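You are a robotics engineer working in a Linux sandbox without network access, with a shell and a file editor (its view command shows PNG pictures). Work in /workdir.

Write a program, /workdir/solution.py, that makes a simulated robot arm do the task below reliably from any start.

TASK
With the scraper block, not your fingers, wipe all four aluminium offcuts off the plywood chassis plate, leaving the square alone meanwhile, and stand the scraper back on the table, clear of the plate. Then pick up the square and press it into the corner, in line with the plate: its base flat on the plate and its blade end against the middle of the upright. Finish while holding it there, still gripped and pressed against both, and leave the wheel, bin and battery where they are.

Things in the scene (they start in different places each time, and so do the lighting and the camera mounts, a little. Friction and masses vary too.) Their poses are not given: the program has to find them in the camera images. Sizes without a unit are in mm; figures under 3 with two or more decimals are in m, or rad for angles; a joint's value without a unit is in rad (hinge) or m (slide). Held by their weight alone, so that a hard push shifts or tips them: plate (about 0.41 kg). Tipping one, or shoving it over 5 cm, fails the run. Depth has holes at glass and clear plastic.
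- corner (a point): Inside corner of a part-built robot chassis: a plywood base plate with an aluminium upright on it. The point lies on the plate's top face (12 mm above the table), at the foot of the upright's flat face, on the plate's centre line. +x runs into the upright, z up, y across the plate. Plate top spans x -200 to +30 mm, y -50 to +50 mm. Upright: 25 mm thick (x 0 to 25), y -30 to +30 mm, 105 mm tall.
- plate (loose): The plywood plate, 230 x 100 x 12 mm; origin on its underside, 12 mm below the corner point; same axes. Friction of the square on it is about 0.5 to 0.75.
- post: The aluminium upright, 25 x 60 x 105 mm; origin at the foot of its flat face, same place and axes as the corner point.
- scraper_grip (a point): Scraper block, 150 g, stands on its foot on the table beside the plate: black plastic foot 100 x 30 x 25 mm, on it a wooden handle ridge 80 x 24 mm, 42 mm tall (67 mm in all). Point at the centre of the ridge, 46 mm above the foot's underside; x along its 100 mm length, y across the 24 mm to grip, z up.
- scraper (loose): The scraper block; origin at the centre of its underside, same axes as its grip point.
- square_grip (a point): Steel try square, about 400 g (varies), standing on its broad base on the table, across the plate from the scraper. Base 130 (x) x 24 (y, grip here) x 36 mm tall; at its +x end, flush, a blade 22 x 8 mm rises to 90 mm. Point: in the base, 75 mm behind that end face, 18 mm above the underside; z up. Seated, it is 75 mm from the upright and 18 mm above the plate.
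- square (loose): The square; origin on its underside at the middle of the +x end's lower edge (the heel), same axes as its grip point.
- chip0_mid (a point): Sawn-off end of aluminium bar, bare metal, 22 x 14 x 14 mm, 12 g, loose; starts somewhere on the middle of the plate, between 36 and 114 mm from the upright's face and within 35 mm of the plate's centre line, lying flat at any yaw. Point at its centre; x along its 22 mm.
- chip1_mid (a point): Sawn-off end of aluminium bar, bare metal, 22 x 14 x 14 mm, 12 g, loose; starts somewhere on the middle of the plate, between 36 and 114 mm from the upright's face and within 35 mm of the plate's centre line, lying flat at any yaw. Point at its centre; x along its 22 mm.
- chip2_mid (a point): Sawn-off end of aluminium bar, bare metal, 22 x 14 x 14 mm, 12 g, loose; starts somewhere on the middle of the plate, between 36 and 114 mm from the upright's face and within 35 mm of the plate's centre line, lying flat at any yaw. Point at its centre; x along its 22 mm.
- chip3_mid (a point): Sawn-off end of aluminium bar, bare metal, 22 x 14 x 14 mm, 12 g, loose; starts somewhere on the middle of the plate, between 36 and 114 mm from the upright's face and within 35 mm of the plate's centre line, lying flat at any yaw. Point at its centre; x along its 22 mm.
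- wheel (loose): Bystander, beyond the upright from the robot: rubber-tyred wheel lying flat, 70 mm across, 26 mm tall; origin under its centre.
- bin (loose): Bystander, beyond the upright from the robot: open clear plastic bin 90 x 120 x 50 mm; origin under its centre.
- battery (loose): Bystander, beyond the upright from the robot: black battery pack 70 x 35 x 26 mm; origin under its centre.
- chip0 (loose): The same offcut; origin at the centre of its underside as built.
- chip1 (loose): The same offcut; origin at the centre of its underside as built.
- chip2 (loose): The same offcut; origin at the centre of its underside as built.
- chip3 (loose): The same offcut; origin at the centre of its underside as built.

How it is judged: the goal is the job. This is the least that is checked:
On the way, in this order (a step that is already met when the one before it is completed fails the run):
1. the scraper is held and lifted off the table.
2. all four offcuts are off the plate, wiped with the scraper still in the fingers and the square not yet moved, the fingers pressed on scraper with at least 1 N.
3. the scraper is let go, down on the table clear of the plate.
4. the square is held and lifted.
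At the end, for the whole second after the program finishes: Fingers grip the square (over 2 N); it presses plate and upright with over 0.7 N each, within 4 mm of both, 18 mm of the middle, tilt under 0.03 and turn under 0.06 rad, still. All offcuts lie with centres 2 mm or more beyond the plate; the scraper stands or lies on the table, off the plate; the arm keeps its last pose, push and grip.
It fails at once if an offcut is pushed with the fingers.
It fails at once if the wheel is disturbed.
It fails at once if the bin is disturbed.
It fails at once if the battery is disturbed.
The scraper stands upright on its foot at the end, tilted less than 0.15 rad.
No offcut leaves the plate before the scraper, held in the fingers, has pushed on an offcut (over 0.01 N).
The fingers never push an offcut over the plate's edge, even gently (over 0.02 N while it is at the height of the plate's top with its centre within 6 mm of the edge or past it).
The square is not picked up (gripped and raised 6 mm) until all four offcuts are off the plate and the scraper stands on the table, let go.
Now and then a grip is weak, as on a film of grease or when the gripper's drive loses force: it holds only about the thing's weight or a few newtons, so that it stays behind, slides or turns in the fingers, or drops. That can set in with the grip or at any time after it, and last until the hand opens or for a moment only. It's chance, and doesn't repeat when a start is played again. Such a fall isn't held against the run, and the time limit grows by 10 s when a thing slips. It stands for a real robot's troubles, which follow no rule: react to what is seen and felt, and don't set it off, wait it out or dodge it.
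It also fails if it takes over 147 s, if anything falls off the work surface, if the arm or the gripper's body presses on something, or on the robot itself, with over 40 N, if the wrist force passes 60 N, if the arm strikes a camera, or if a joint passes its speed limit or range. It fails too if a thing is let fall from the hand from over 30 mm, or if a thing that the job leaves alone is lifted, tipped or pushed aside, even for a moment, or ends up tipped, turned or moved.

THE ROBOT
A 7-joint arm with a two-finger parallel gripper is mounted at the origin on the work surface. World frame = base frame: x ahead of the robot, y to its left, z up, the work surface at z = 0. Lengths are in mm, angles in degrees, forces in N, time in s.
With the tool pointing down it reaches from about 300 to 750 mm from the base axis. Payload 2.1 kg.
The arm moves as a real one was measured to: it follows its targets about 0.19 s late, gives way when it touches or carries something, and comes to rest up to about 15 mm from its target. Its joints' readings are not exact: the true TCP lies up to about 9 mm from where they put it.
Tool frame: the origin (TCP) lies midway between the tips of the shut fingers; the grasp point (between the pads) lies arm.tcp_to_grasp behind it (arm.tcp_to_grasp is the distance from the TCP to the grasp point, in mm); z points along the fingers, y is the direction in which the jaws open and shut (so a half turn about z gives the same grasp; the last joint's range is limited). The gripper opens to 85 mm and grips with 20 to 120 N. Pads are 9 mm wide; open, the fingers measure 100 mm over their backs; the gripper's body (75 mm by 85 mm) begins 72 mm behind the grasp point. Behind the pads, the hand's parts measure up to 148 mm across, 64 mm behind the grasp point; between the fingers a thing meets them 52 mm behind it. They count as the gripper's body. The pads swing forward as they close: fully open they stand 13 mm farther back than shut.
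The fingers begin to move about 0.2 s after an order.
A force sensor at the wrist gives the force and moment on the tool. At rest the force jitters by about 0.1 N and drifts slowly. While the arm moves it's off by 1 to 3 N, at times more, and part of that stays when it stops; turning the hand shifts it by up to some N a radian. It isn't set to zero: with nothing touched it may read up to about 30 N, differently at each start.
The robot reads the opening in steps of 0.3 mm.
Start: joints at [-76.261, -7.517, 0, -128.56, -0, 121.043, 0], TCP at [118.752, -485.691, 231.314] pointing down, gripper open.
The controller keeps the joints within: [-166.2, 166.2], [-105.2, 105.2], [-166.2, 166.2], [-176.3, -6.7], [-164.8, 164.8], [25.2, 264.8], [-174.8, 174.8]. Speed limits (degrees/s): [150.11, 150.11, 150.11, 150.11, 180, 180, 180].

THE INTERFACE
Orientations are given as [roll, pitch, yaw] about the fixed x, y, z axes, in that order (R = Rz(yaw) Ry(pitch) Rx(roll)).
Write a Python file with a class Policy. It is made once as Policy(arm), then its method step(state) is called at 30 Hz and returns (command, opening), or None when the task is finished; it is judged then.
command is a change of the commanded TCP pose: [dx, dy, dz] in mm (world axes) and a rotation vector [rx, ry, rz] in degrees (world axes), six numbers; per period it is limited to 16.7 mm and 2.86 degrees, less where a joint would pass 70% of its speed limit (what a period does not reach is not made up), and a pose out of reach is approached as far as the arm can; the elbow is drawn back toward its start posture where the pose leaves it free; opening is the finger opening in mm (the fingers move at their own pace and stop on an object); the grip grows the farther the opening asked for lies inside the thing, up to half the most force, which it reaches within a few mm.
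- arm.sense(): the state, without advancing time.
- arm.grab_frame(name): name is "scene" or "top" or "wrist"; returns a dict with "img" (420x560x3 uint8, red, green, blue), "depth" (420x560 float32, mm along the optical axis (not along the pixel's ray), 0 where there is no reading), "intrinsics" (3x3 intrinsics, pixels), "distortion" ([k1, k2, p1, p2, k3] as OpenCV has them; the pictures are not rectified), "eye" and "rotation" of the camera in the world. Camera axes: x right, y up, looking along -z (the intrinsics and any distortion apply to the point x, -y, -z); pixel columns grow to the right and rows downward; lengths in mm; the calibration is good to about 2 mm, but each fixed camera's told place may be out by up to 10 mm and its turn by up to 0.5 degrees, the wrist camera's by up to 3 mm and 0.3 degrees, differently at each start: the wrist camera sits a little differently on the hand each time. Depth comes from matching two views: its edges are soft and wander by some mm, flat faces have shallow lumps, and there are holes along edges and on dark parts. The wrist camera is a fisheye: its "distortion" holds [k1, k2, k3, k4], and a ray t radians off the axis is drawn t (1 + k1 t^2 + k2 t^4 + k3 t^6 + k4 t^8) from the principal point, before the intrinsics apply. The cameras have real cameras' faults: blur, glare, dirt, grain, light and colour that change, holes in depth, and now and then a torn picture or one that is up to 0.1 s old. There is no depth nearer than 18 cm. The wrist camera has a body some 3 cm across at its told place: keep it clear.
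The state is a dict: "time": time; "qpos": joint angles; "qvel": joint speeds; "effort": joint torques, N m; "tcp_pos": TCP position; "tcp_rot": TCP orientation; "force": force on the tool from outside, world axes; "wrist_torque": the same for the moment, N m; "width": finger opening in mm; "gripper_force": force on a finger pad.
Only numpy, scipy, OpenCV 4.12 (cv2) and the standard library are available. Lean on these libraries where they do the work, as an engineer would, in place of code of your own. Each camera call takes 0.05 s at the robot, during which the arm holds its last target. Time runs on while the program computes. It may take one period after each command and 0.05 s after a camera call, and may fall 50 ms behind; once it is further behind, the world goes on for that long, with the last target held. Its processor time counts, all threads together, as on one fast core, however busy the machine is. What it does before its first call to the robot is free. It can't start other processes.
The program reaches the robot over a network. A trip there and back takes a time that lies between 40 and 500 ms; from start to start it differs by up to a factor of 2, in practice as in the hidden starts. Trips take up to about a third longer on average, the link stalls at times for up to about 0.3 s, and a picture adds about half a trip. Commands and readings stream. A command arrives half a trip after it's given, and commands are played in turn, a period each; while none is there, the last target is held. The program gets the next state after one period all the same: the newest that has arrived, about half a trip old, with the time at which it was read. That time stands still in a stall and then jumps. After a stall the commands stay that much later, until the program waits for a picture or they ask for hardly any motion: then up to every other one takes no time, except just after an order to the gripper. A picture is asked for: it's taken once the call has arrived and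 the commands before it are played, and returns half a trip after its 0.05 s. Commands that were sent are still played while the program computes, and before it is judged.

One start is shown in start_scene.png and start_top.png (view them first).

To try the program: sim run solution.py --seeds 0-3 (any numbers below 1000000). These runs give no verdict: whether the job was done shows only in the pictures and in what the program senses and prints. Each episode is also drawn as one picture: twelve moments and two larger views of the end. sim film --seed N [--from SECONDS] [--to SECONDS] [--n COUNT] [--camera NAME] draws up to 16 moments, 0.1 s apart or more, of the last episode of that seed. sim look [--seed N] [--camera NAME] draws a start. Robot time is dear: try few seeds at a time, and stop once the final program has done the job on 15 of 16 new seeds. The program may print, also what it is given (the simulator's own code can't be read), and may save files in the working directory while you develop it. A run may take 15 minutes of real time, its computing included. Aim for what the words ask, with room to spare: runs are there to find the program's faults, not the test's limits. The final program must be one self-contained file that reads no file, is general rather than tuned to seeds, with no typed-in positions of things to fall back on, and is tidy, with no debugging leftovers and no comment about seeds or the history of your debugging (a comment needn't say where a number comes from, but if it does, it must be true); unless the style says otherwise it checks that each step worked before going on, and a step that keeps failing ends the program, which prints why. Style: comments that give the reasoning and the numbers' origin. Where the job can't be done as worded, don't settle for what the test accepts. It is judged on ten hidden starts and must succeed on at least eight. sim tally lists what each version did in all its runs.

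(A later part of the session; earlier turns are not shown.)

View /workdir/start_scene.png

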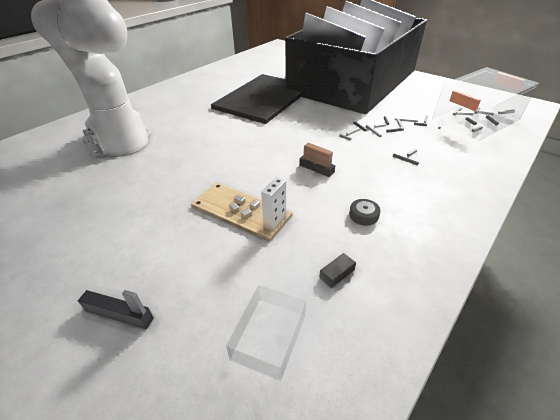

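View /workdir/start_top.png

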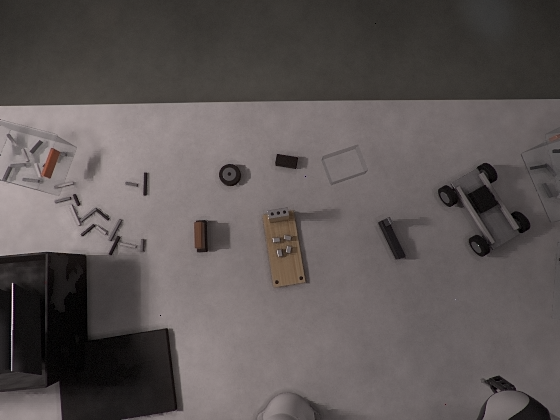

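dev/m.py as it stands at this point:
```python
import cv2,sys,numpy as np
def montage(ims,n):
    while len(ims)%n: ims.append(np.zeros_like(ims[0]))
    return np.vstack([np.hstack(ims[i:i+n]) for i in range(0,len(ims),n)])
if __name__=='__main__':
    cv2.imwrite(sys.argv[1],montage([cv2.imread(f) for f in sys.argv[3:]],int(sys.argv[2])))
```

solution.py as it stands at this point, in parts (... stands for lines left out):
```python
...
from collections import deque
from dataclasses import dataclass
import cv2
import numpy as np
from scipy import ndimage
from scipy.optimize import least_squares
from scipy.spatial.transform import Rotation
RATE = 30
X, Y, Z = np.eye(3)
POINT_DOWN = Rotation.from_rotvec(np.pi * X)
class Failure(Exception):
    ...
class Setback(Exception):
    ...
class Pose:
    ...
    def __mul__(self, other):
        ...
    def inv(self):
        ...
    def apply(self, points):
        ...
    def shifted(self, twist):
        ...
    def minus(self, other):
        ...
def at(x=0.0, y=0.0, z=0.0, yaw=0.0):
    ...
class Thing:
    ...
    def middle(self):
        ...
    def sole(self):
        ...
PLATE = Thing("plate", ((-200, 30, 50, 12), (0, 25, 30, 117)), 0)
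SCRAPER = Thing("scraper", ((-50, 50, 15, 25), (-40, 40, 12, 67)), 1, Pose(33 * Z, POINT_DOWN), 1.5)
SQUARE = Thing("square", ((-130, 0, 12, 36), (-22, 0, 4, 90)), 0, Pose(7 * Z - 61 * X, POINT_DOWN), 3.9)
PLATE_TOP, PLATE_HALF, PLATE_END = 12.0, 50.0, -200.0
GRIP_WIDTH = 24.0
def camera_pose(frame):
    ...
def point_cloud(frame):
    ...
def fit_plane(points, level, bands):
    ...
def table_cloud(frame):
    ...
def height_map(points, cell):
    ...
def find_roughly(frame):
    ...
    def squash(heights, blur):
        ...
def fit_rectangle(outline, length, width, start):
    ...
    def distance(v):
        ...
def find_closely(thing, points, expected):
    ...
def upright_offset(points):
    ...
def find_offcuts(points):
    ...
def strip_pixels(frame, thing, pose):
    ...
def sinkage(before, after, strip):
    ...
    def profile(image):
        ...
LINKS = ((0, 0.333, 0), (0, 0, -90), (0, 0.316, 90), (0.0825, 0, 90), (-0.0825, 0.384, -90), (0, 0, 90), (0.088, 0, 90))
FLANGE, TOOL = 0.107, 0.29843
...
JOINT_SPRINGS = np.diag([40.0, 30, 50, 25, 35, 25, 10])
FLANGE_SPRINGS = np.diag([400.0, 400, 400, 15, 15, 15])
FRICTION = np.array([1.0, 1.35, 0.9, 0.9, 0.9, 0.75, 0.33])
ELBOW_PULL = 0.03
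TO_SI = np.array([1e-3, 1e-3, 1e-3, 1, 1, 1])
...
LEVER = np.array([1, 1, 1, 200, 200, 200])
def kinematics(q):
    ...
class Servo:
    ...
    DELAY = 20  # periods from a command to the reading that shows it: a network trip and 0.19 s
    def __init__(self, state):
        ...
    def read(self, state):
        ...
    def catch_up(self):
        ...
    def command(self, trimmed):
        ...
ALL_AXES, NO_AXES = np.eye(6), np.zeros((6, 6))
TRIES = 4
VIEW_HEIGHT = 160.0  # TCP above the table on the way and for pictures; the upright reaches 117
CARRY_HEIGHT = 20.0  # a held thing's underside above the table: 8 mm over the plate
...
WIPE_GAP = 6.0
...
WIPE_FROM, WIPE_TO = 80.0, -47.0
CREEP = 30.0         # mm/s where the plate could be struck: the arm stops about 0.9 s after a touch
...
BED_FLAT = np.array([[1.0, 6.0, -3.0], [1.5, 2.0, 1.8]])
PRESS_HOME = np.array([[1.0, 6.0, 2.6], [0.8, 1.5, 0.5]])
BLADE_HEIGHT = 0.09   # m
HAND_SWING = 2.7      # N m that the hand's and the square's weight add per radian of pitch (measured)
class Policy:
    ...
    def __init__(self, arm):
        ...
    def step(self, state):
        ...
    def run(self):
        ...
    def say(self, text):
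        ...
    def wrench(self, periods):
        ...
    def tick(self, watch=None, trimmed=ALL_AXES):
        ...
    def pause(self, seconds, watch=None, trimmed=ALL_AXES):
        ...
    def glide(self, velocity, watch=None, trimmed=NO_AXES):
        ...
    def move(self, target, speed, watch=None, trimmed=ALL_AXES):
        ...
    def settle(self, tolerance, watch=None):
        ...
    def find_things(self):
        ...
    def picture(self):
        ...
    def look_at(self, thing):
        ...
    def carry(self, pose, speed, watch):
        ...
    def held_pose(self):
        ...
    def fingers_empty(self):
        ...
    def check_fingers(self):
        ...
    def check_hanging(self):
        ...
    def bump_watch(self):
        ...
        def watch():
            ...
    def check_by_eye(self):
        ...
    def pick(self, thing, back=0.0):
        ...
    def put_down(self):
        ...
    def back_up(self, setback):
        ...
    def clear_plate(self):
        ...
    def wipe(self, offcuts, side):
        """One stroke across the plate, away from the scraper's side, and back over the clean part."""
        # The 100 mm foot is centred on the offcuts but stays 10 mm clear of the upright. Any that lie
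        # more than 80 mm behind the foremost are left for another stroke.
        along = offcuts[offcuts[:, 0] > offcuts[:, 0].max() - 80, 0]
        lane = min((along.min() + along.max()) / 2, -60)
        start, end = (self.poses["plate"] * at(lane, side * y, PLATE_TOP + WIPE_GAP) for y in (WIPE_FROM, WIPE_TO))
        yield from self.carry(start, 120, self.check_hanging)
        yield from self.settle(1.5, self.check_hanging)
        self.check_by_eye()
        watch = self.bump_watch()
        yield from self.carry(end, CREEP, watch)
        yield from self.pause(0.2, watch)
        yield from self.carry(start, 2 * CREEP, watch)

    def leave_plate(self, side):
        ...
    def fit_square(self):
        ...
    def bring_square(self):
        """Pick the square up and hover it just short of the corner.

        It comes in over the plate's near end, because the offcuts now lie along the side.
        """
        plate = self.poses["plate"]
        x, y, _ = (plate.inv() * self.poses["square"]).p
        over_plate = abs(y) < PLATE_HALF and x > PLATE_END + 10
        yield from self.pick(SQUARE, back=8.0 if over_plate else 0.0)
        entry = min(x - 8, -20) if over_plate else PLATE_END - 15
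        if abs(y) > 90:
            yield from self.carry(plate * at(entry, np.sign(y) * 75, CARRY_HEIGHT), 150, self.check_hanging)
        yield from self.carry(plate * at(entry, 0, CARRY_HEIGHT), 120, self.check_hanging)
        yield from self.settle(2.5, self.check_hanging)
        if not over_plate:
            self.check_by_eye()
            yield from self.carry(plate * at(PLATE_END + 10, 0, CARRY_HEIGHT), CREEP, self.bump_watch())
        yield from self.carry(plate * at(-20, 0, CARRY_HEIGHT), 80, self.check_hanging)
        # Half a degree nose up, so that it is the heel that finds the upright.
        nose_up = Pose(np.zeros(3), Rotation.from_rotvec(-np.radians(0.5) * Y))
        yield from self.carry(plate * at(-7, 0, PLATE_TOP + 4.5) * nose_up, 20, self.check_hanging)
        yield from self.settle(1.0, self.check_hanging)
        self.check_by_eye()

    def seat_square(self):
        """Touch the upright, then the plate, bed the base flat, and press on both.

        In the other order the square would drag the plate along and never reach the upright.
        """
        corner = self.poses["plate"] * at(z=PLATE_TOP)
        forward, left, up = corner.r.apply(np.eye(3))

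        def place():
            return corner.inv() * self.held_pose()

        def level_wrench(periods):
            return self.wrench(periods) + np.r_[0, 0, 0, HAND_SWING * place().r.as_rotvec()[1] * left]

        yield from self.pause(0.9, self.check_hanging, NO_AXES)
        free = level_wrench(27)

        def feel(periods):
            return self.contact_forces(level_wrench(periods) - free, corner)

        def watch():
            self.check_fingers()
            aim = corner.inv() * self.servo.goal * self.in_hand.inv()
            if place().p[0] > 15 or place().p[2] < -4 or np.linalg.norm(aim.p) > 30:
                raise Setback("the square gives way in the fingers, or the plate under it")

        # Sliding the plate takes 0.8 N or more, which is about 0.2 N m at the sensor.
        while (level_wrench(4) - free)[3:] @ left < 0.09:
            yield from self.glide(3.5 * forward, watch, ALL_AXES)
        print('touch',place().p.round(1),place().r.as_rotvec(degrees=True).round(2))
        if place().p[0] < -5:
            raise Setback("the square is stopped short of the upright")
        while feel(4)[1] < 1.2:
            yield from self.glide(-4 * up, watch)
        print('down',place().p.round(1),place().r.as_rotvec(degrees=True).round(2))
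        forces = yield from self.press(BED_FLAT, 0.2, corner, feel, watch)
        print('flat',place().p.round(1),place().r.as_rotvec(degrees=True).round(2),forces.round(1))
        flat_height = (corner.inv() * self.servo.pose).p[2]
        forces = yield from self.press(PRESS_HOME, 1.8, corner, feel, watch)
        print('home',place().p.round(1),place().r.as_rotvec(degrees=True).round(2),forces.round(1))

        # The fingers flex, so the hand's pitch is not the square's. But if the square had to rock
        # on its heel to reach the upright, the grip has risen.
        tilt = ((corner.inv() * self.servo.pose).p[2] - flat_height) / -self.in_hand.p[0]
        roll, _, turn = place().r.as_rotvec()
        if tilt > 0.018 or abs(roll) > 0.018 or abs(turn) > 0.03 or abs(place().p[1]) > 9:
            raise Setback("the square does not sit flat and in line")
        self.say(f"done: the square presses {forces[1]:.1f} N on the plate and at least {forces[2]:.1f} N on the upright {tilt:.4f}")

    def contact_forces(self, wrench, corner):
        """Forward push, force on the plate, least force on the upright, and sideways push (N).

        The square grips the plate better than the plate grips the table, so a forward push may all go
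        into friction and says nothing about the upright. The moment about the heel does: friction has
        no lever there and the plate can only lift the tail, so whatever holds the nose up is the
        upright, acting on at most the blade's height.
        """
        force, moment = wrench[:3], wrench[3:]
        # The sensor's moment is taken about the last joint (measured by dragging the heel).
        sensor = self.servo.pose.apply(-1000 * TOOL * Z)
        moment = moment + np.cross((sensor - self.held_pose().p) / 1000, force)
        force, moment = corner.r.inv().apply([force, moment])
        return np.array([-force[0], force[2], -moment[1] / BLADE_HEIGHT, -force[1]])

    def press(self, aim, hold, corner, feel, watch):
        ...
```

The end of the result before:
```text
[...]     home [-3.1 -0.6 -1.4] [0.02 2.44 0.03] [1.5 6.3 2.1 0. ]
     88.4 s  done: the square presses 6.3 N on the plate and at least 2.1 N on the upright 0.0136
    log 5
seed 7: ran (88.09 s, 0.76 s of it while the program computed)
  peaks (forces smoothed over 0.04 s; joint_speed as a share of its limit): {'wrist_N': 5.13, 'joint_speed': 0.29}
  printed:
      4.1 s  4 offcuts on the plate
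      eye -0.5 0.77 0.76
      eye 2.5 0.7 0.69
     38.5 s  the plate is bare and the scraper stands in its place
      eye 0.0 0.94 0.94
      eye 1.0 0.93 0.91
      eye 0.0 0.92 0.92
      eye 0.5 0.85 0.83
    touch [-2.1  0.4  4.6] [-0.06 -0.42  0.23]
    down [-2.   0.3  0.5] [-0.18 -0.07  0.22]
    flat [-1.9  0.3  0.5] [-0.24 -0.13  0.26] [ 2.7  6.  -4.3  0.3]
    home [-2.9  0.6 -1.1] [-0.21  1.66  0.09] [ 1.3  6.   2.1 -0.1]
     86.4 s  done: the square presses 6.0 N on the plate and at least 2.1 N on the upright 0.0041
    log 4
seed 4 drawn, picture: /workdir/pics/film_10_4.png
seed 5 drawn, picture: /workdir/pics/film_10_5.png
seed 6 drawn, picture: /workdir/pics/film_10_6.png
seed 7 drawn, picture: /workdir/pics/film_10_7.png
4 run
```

```bash
cd /workdir; python3 dev/plot.py data/r_5.pkl 62 90 pics/p.png; python3 - <<'E'
import pickle,sys;sys.path.insert(0,'dev')
from solution import *
from m import montage
ims=[]
for r in(3,6,5):
    log,fr=pickle.load(open(f'data/r_{r}.pkl','rb'))
    L=[x for x in fr if 'bring_square' in x[0]][:4]
    for tag,n,f,st in L:ims.append(cv2.resize(f['img'][90:380,160:350,::-1],None,fx=2,fy=2))
    while len(ims)%4:ims.append(ims[0]*0)
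cv2.imwrite('pics/m.png',montage(ims,4))
E
```

View /workdir/pics/p.png

View /workdir/pics/m.png

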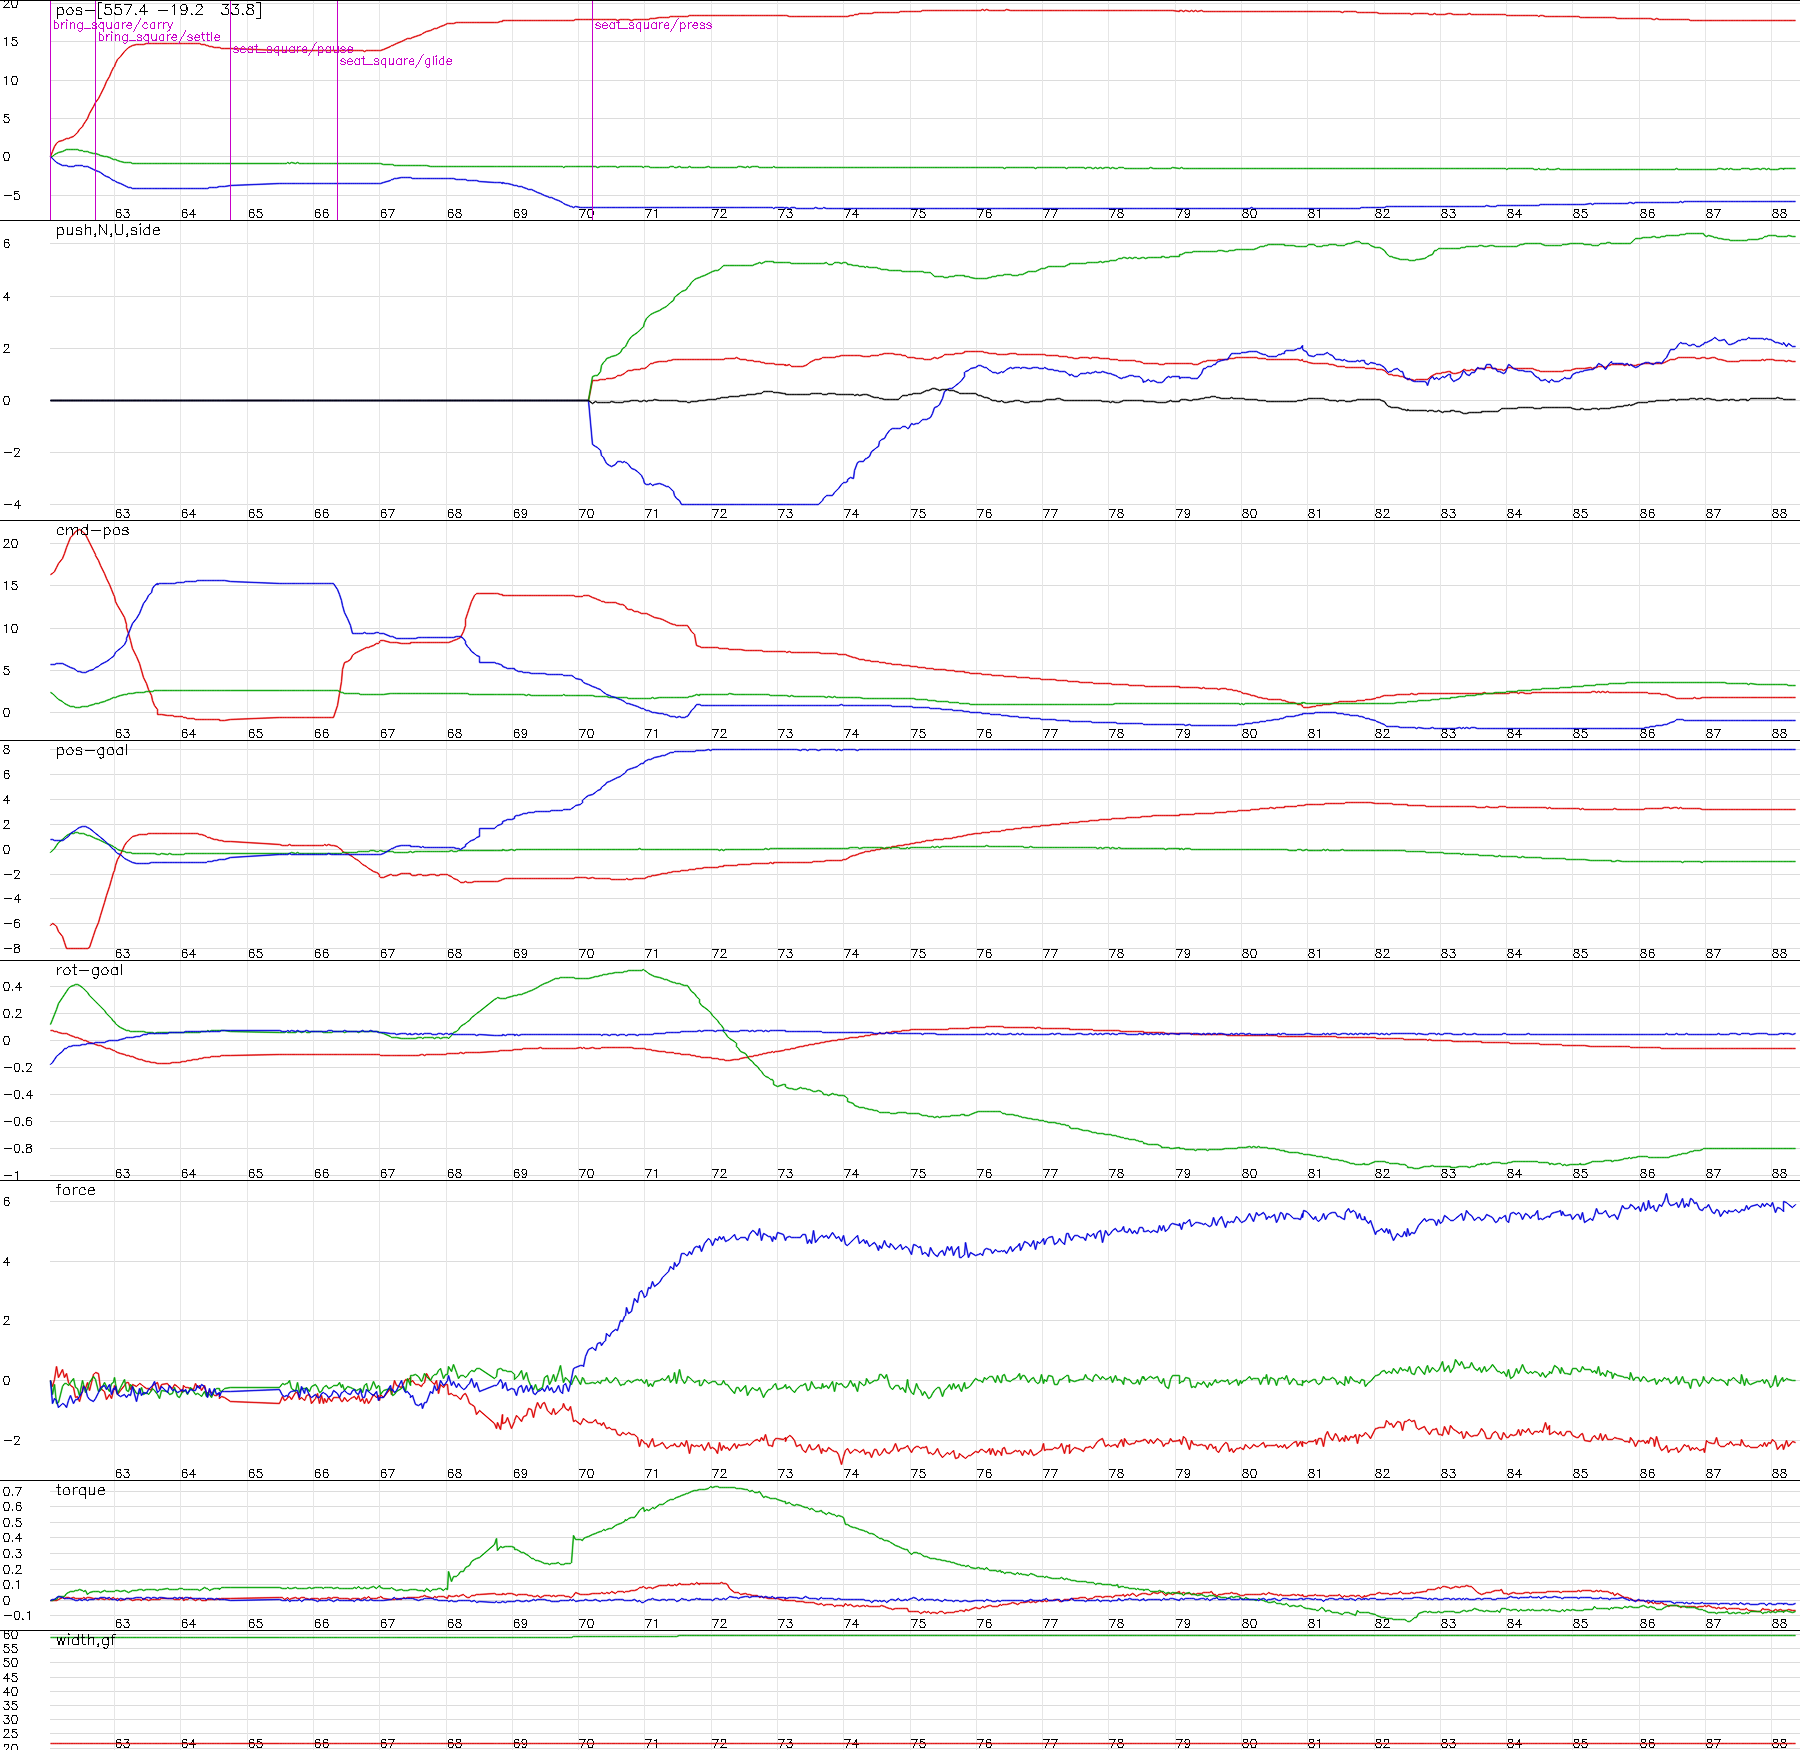

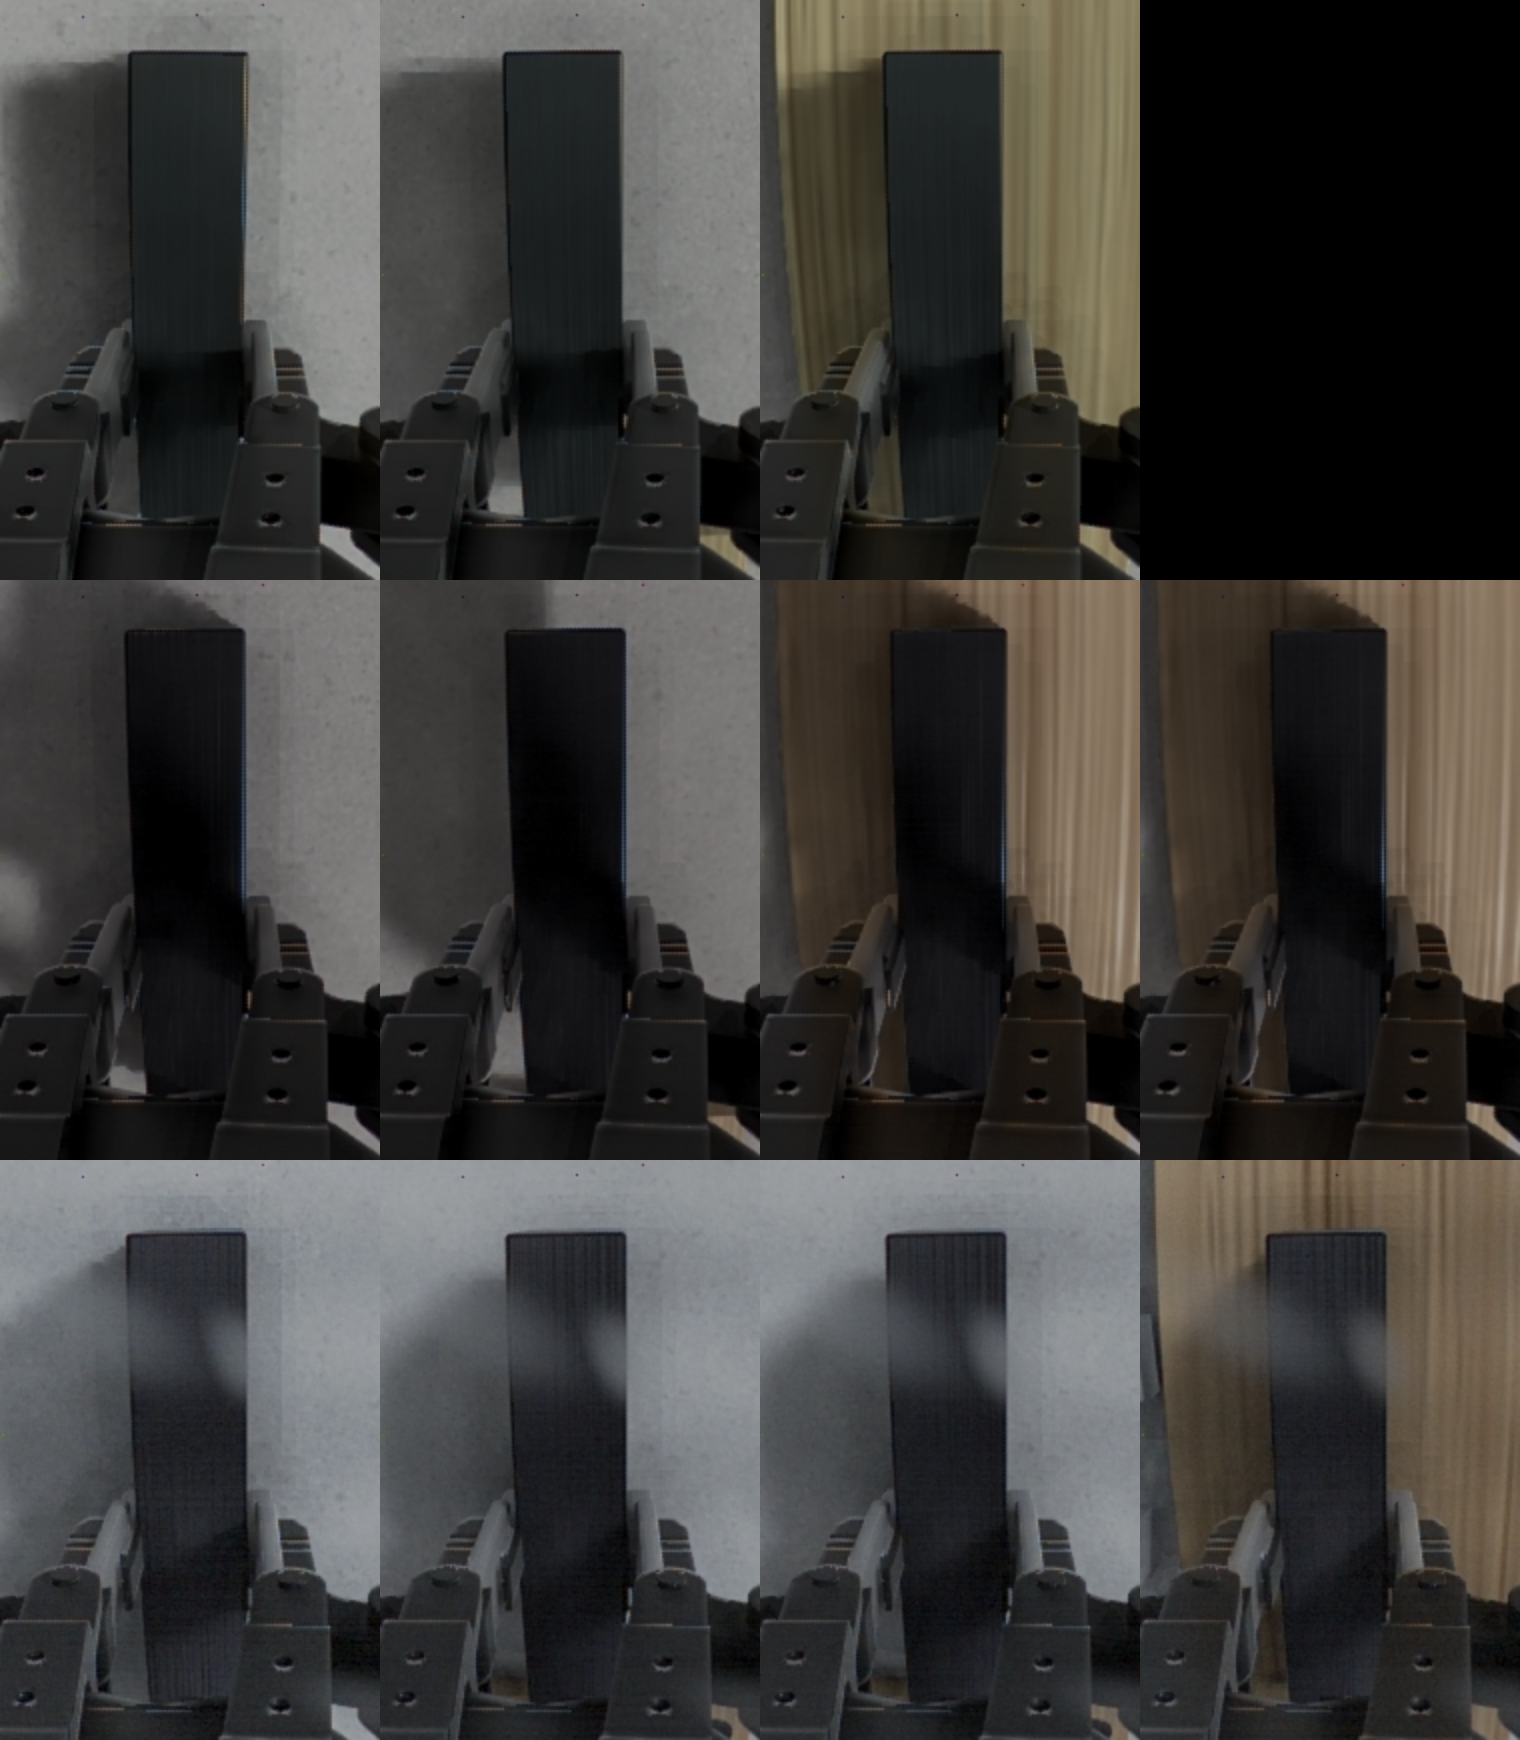

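```bash
cd /workdir; python3 - <<'E'
s=open('solution.py').read()
def rep(a,b):
    global s
    assert s.count(a)==1,a
    s=s.replace(a,b)
rep('''            self.check_by_eye()
            yield from self.carry(plate * at(PLATE_END + 10''','''            yield from self.carry(plate * at(PLATE_END + 10''')
rep('''        yield from self.settle(1.0, self.check_hanging)
        self.check_by_eye()
''','''        yield from self.settle(1.0, self.check_hanging)
''')
open('solution.py','w').write(s)
i=s.index("        flat_height = ");j=s.index("    def contact_forces")
s=s[:i]+'''        for k,(rate,n) in enumerate([(0,1)]+[(.008,1)]*9+[(-.008,1)]*4):
            for _ in range(int(1.1*RATE)):
                forces=feel(12);self.dbg=forces
                push,down,nose,sideways=np.r_[1,6,0,0]-forces
                shift = 0.9 * push * forward + 0.6 * sideways * left - 0.8 * down * up
                heel = (self.servo.goal * self.in_hand.inv()).shifted(np.r_[shift, rate*left] / RATE)
                self.servo.goal = heel * self.in_hand
                yield from self.tick(None,NO_AXES)
            yield from self.pause(.4,None,NO_AXES)
            self.picture();self.arm.grab_frame('scene')
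            yield from self.pause(.6,None,NO_AXES)
            print(k,place().p.round(2),place().r.as_rotvec(degrees=True).round(2),(corner.inv()*self.servo.pose).p.round(2),feel(18).round(2),(level_wrench(18)-free)[3:]@left)

'''+s[j:]
open('dev/logged.py','w').write(s+open('dev/tail.py').read())
E
sim run dev/logged.py --seeds 6-6
```

```text
seed 6: ran (118.89 s, 0.79 s of it while the program computed)
  peaks (forces smoothed over 0.04 s; joint_speed as a share of its limit): {'wrist_N': 5.14, 'joint_speed': 0.26}
  printed:
      4.0 s  4 offcuts on the plate
      eye 0.5 0.71 0.7
      eye 0.5 0.85 0.83
     40.1 s  the plate is bare and the scraper stands in its place
    touch [-2.2 -0.3  4.5] [-0.1  -0.42  0.06]
    down [-2.  -0.2  0.5] [-0.1  -0.06  0.08]
    flat [-1.3 -0.1  0.6] [-0.23 -0.25  0.15] [ 2.1  5.6 -4.5 -0.2]
    0 [-0.96  0.03  1.11] [-0.31 -0.6   0.22] [-60.96  -0.16   7.62] [ 0.3   3.99 -4.45 -0.13] 0.238010888035708
    1 [-1.   -0.07  0.69] [-0.27 -0.29  0.08] [-60.96  -0.12   7.53] [ 1.39  4.82 -3.84  0.98] 0.47345471654332305
    2 [-1.18 -0.1   0.2 ] [-0.09  0.13  0.12] [-61.09  -0.21   7.48] [ 1.5   5.18 -2.87  0.55] 0.40814808687727994
    3 [-1.32 -0.2  -0.23] [-0.03  0.53  0.11] [-61.18  -0.31   7.47] [ 1.58  5.13 -1.5   0.28] 0.3235010165611145
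    4 [-1.48 -0.25 -0.64] [-0.03  0.93  0.1 ] [-61.29  -0.35   7.48] [ 1.69  5.19 -0.15  0.18] 0.24633657553219418
    5 [-1.69 -0.28 -1.03] [-0.02  1.31  0.05] [-61.44  -0.33   7.49] [2.01 5.07 2.2  0.03] 0.15131234248831396
    6 [-2.12 -0.29 -1.19] [-0.02  1.72  0.04] [-61.8   -0.32   7.76] [2.09 5.43 2.88 0.18] 0.10679206406032152
    7 [-2.72 -0.36 -1.28] [-0.03  2.16  0.05] [-62.34  -0.4    8.11] [2.05 5.57 3.21 0.12] 0.06976242308718839
    8 [-3.37 -0.45 -1.3 ] [-0.04  2.61  0.05] [-62.91  -0.5    8.56] [ 1.68  5.93  2.23 -0.1 ] 0.0445322461688246
    9 [-4.14 -0.51 -1.28] [-0.07  3.13  0.04] [-63.59  -0.54   9.12] [1.82 5.58 2.89 0.07] 0.05862319144526283
    10 [-4.03 -0.47 -0.96] [-0.04  2.72  0.04] [-63.55  -0.51   9.02] [ 1.05  5.93  1.11 -0.25] -0.046978563447103466
    11 [-3.99 -0.41 -0.85] [-0.01  2.23  0.06] [-63.59  -0.47   8.62] [ 0.85  6.24 -0.09 -0.22] -0.029505496191811323
    12 [-3.98 -0.3  -0.83] [-0.04  1.74  0.18] [-63.66  -0.48   8.13] [ 0.77  5.86 -0.21 -0.03] -0.041367324946261594
    13 [-3.98 -0.22 -0.82] [-0.03  1.26  0.19] [-63.73  -0.41   7.64] [ 1.15  6.24  0.24 -0.04] -0.0010302491195937928
    log 7
seed 6 drawn, picture: /workdir/pics/film_11_6.png
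1 run
```

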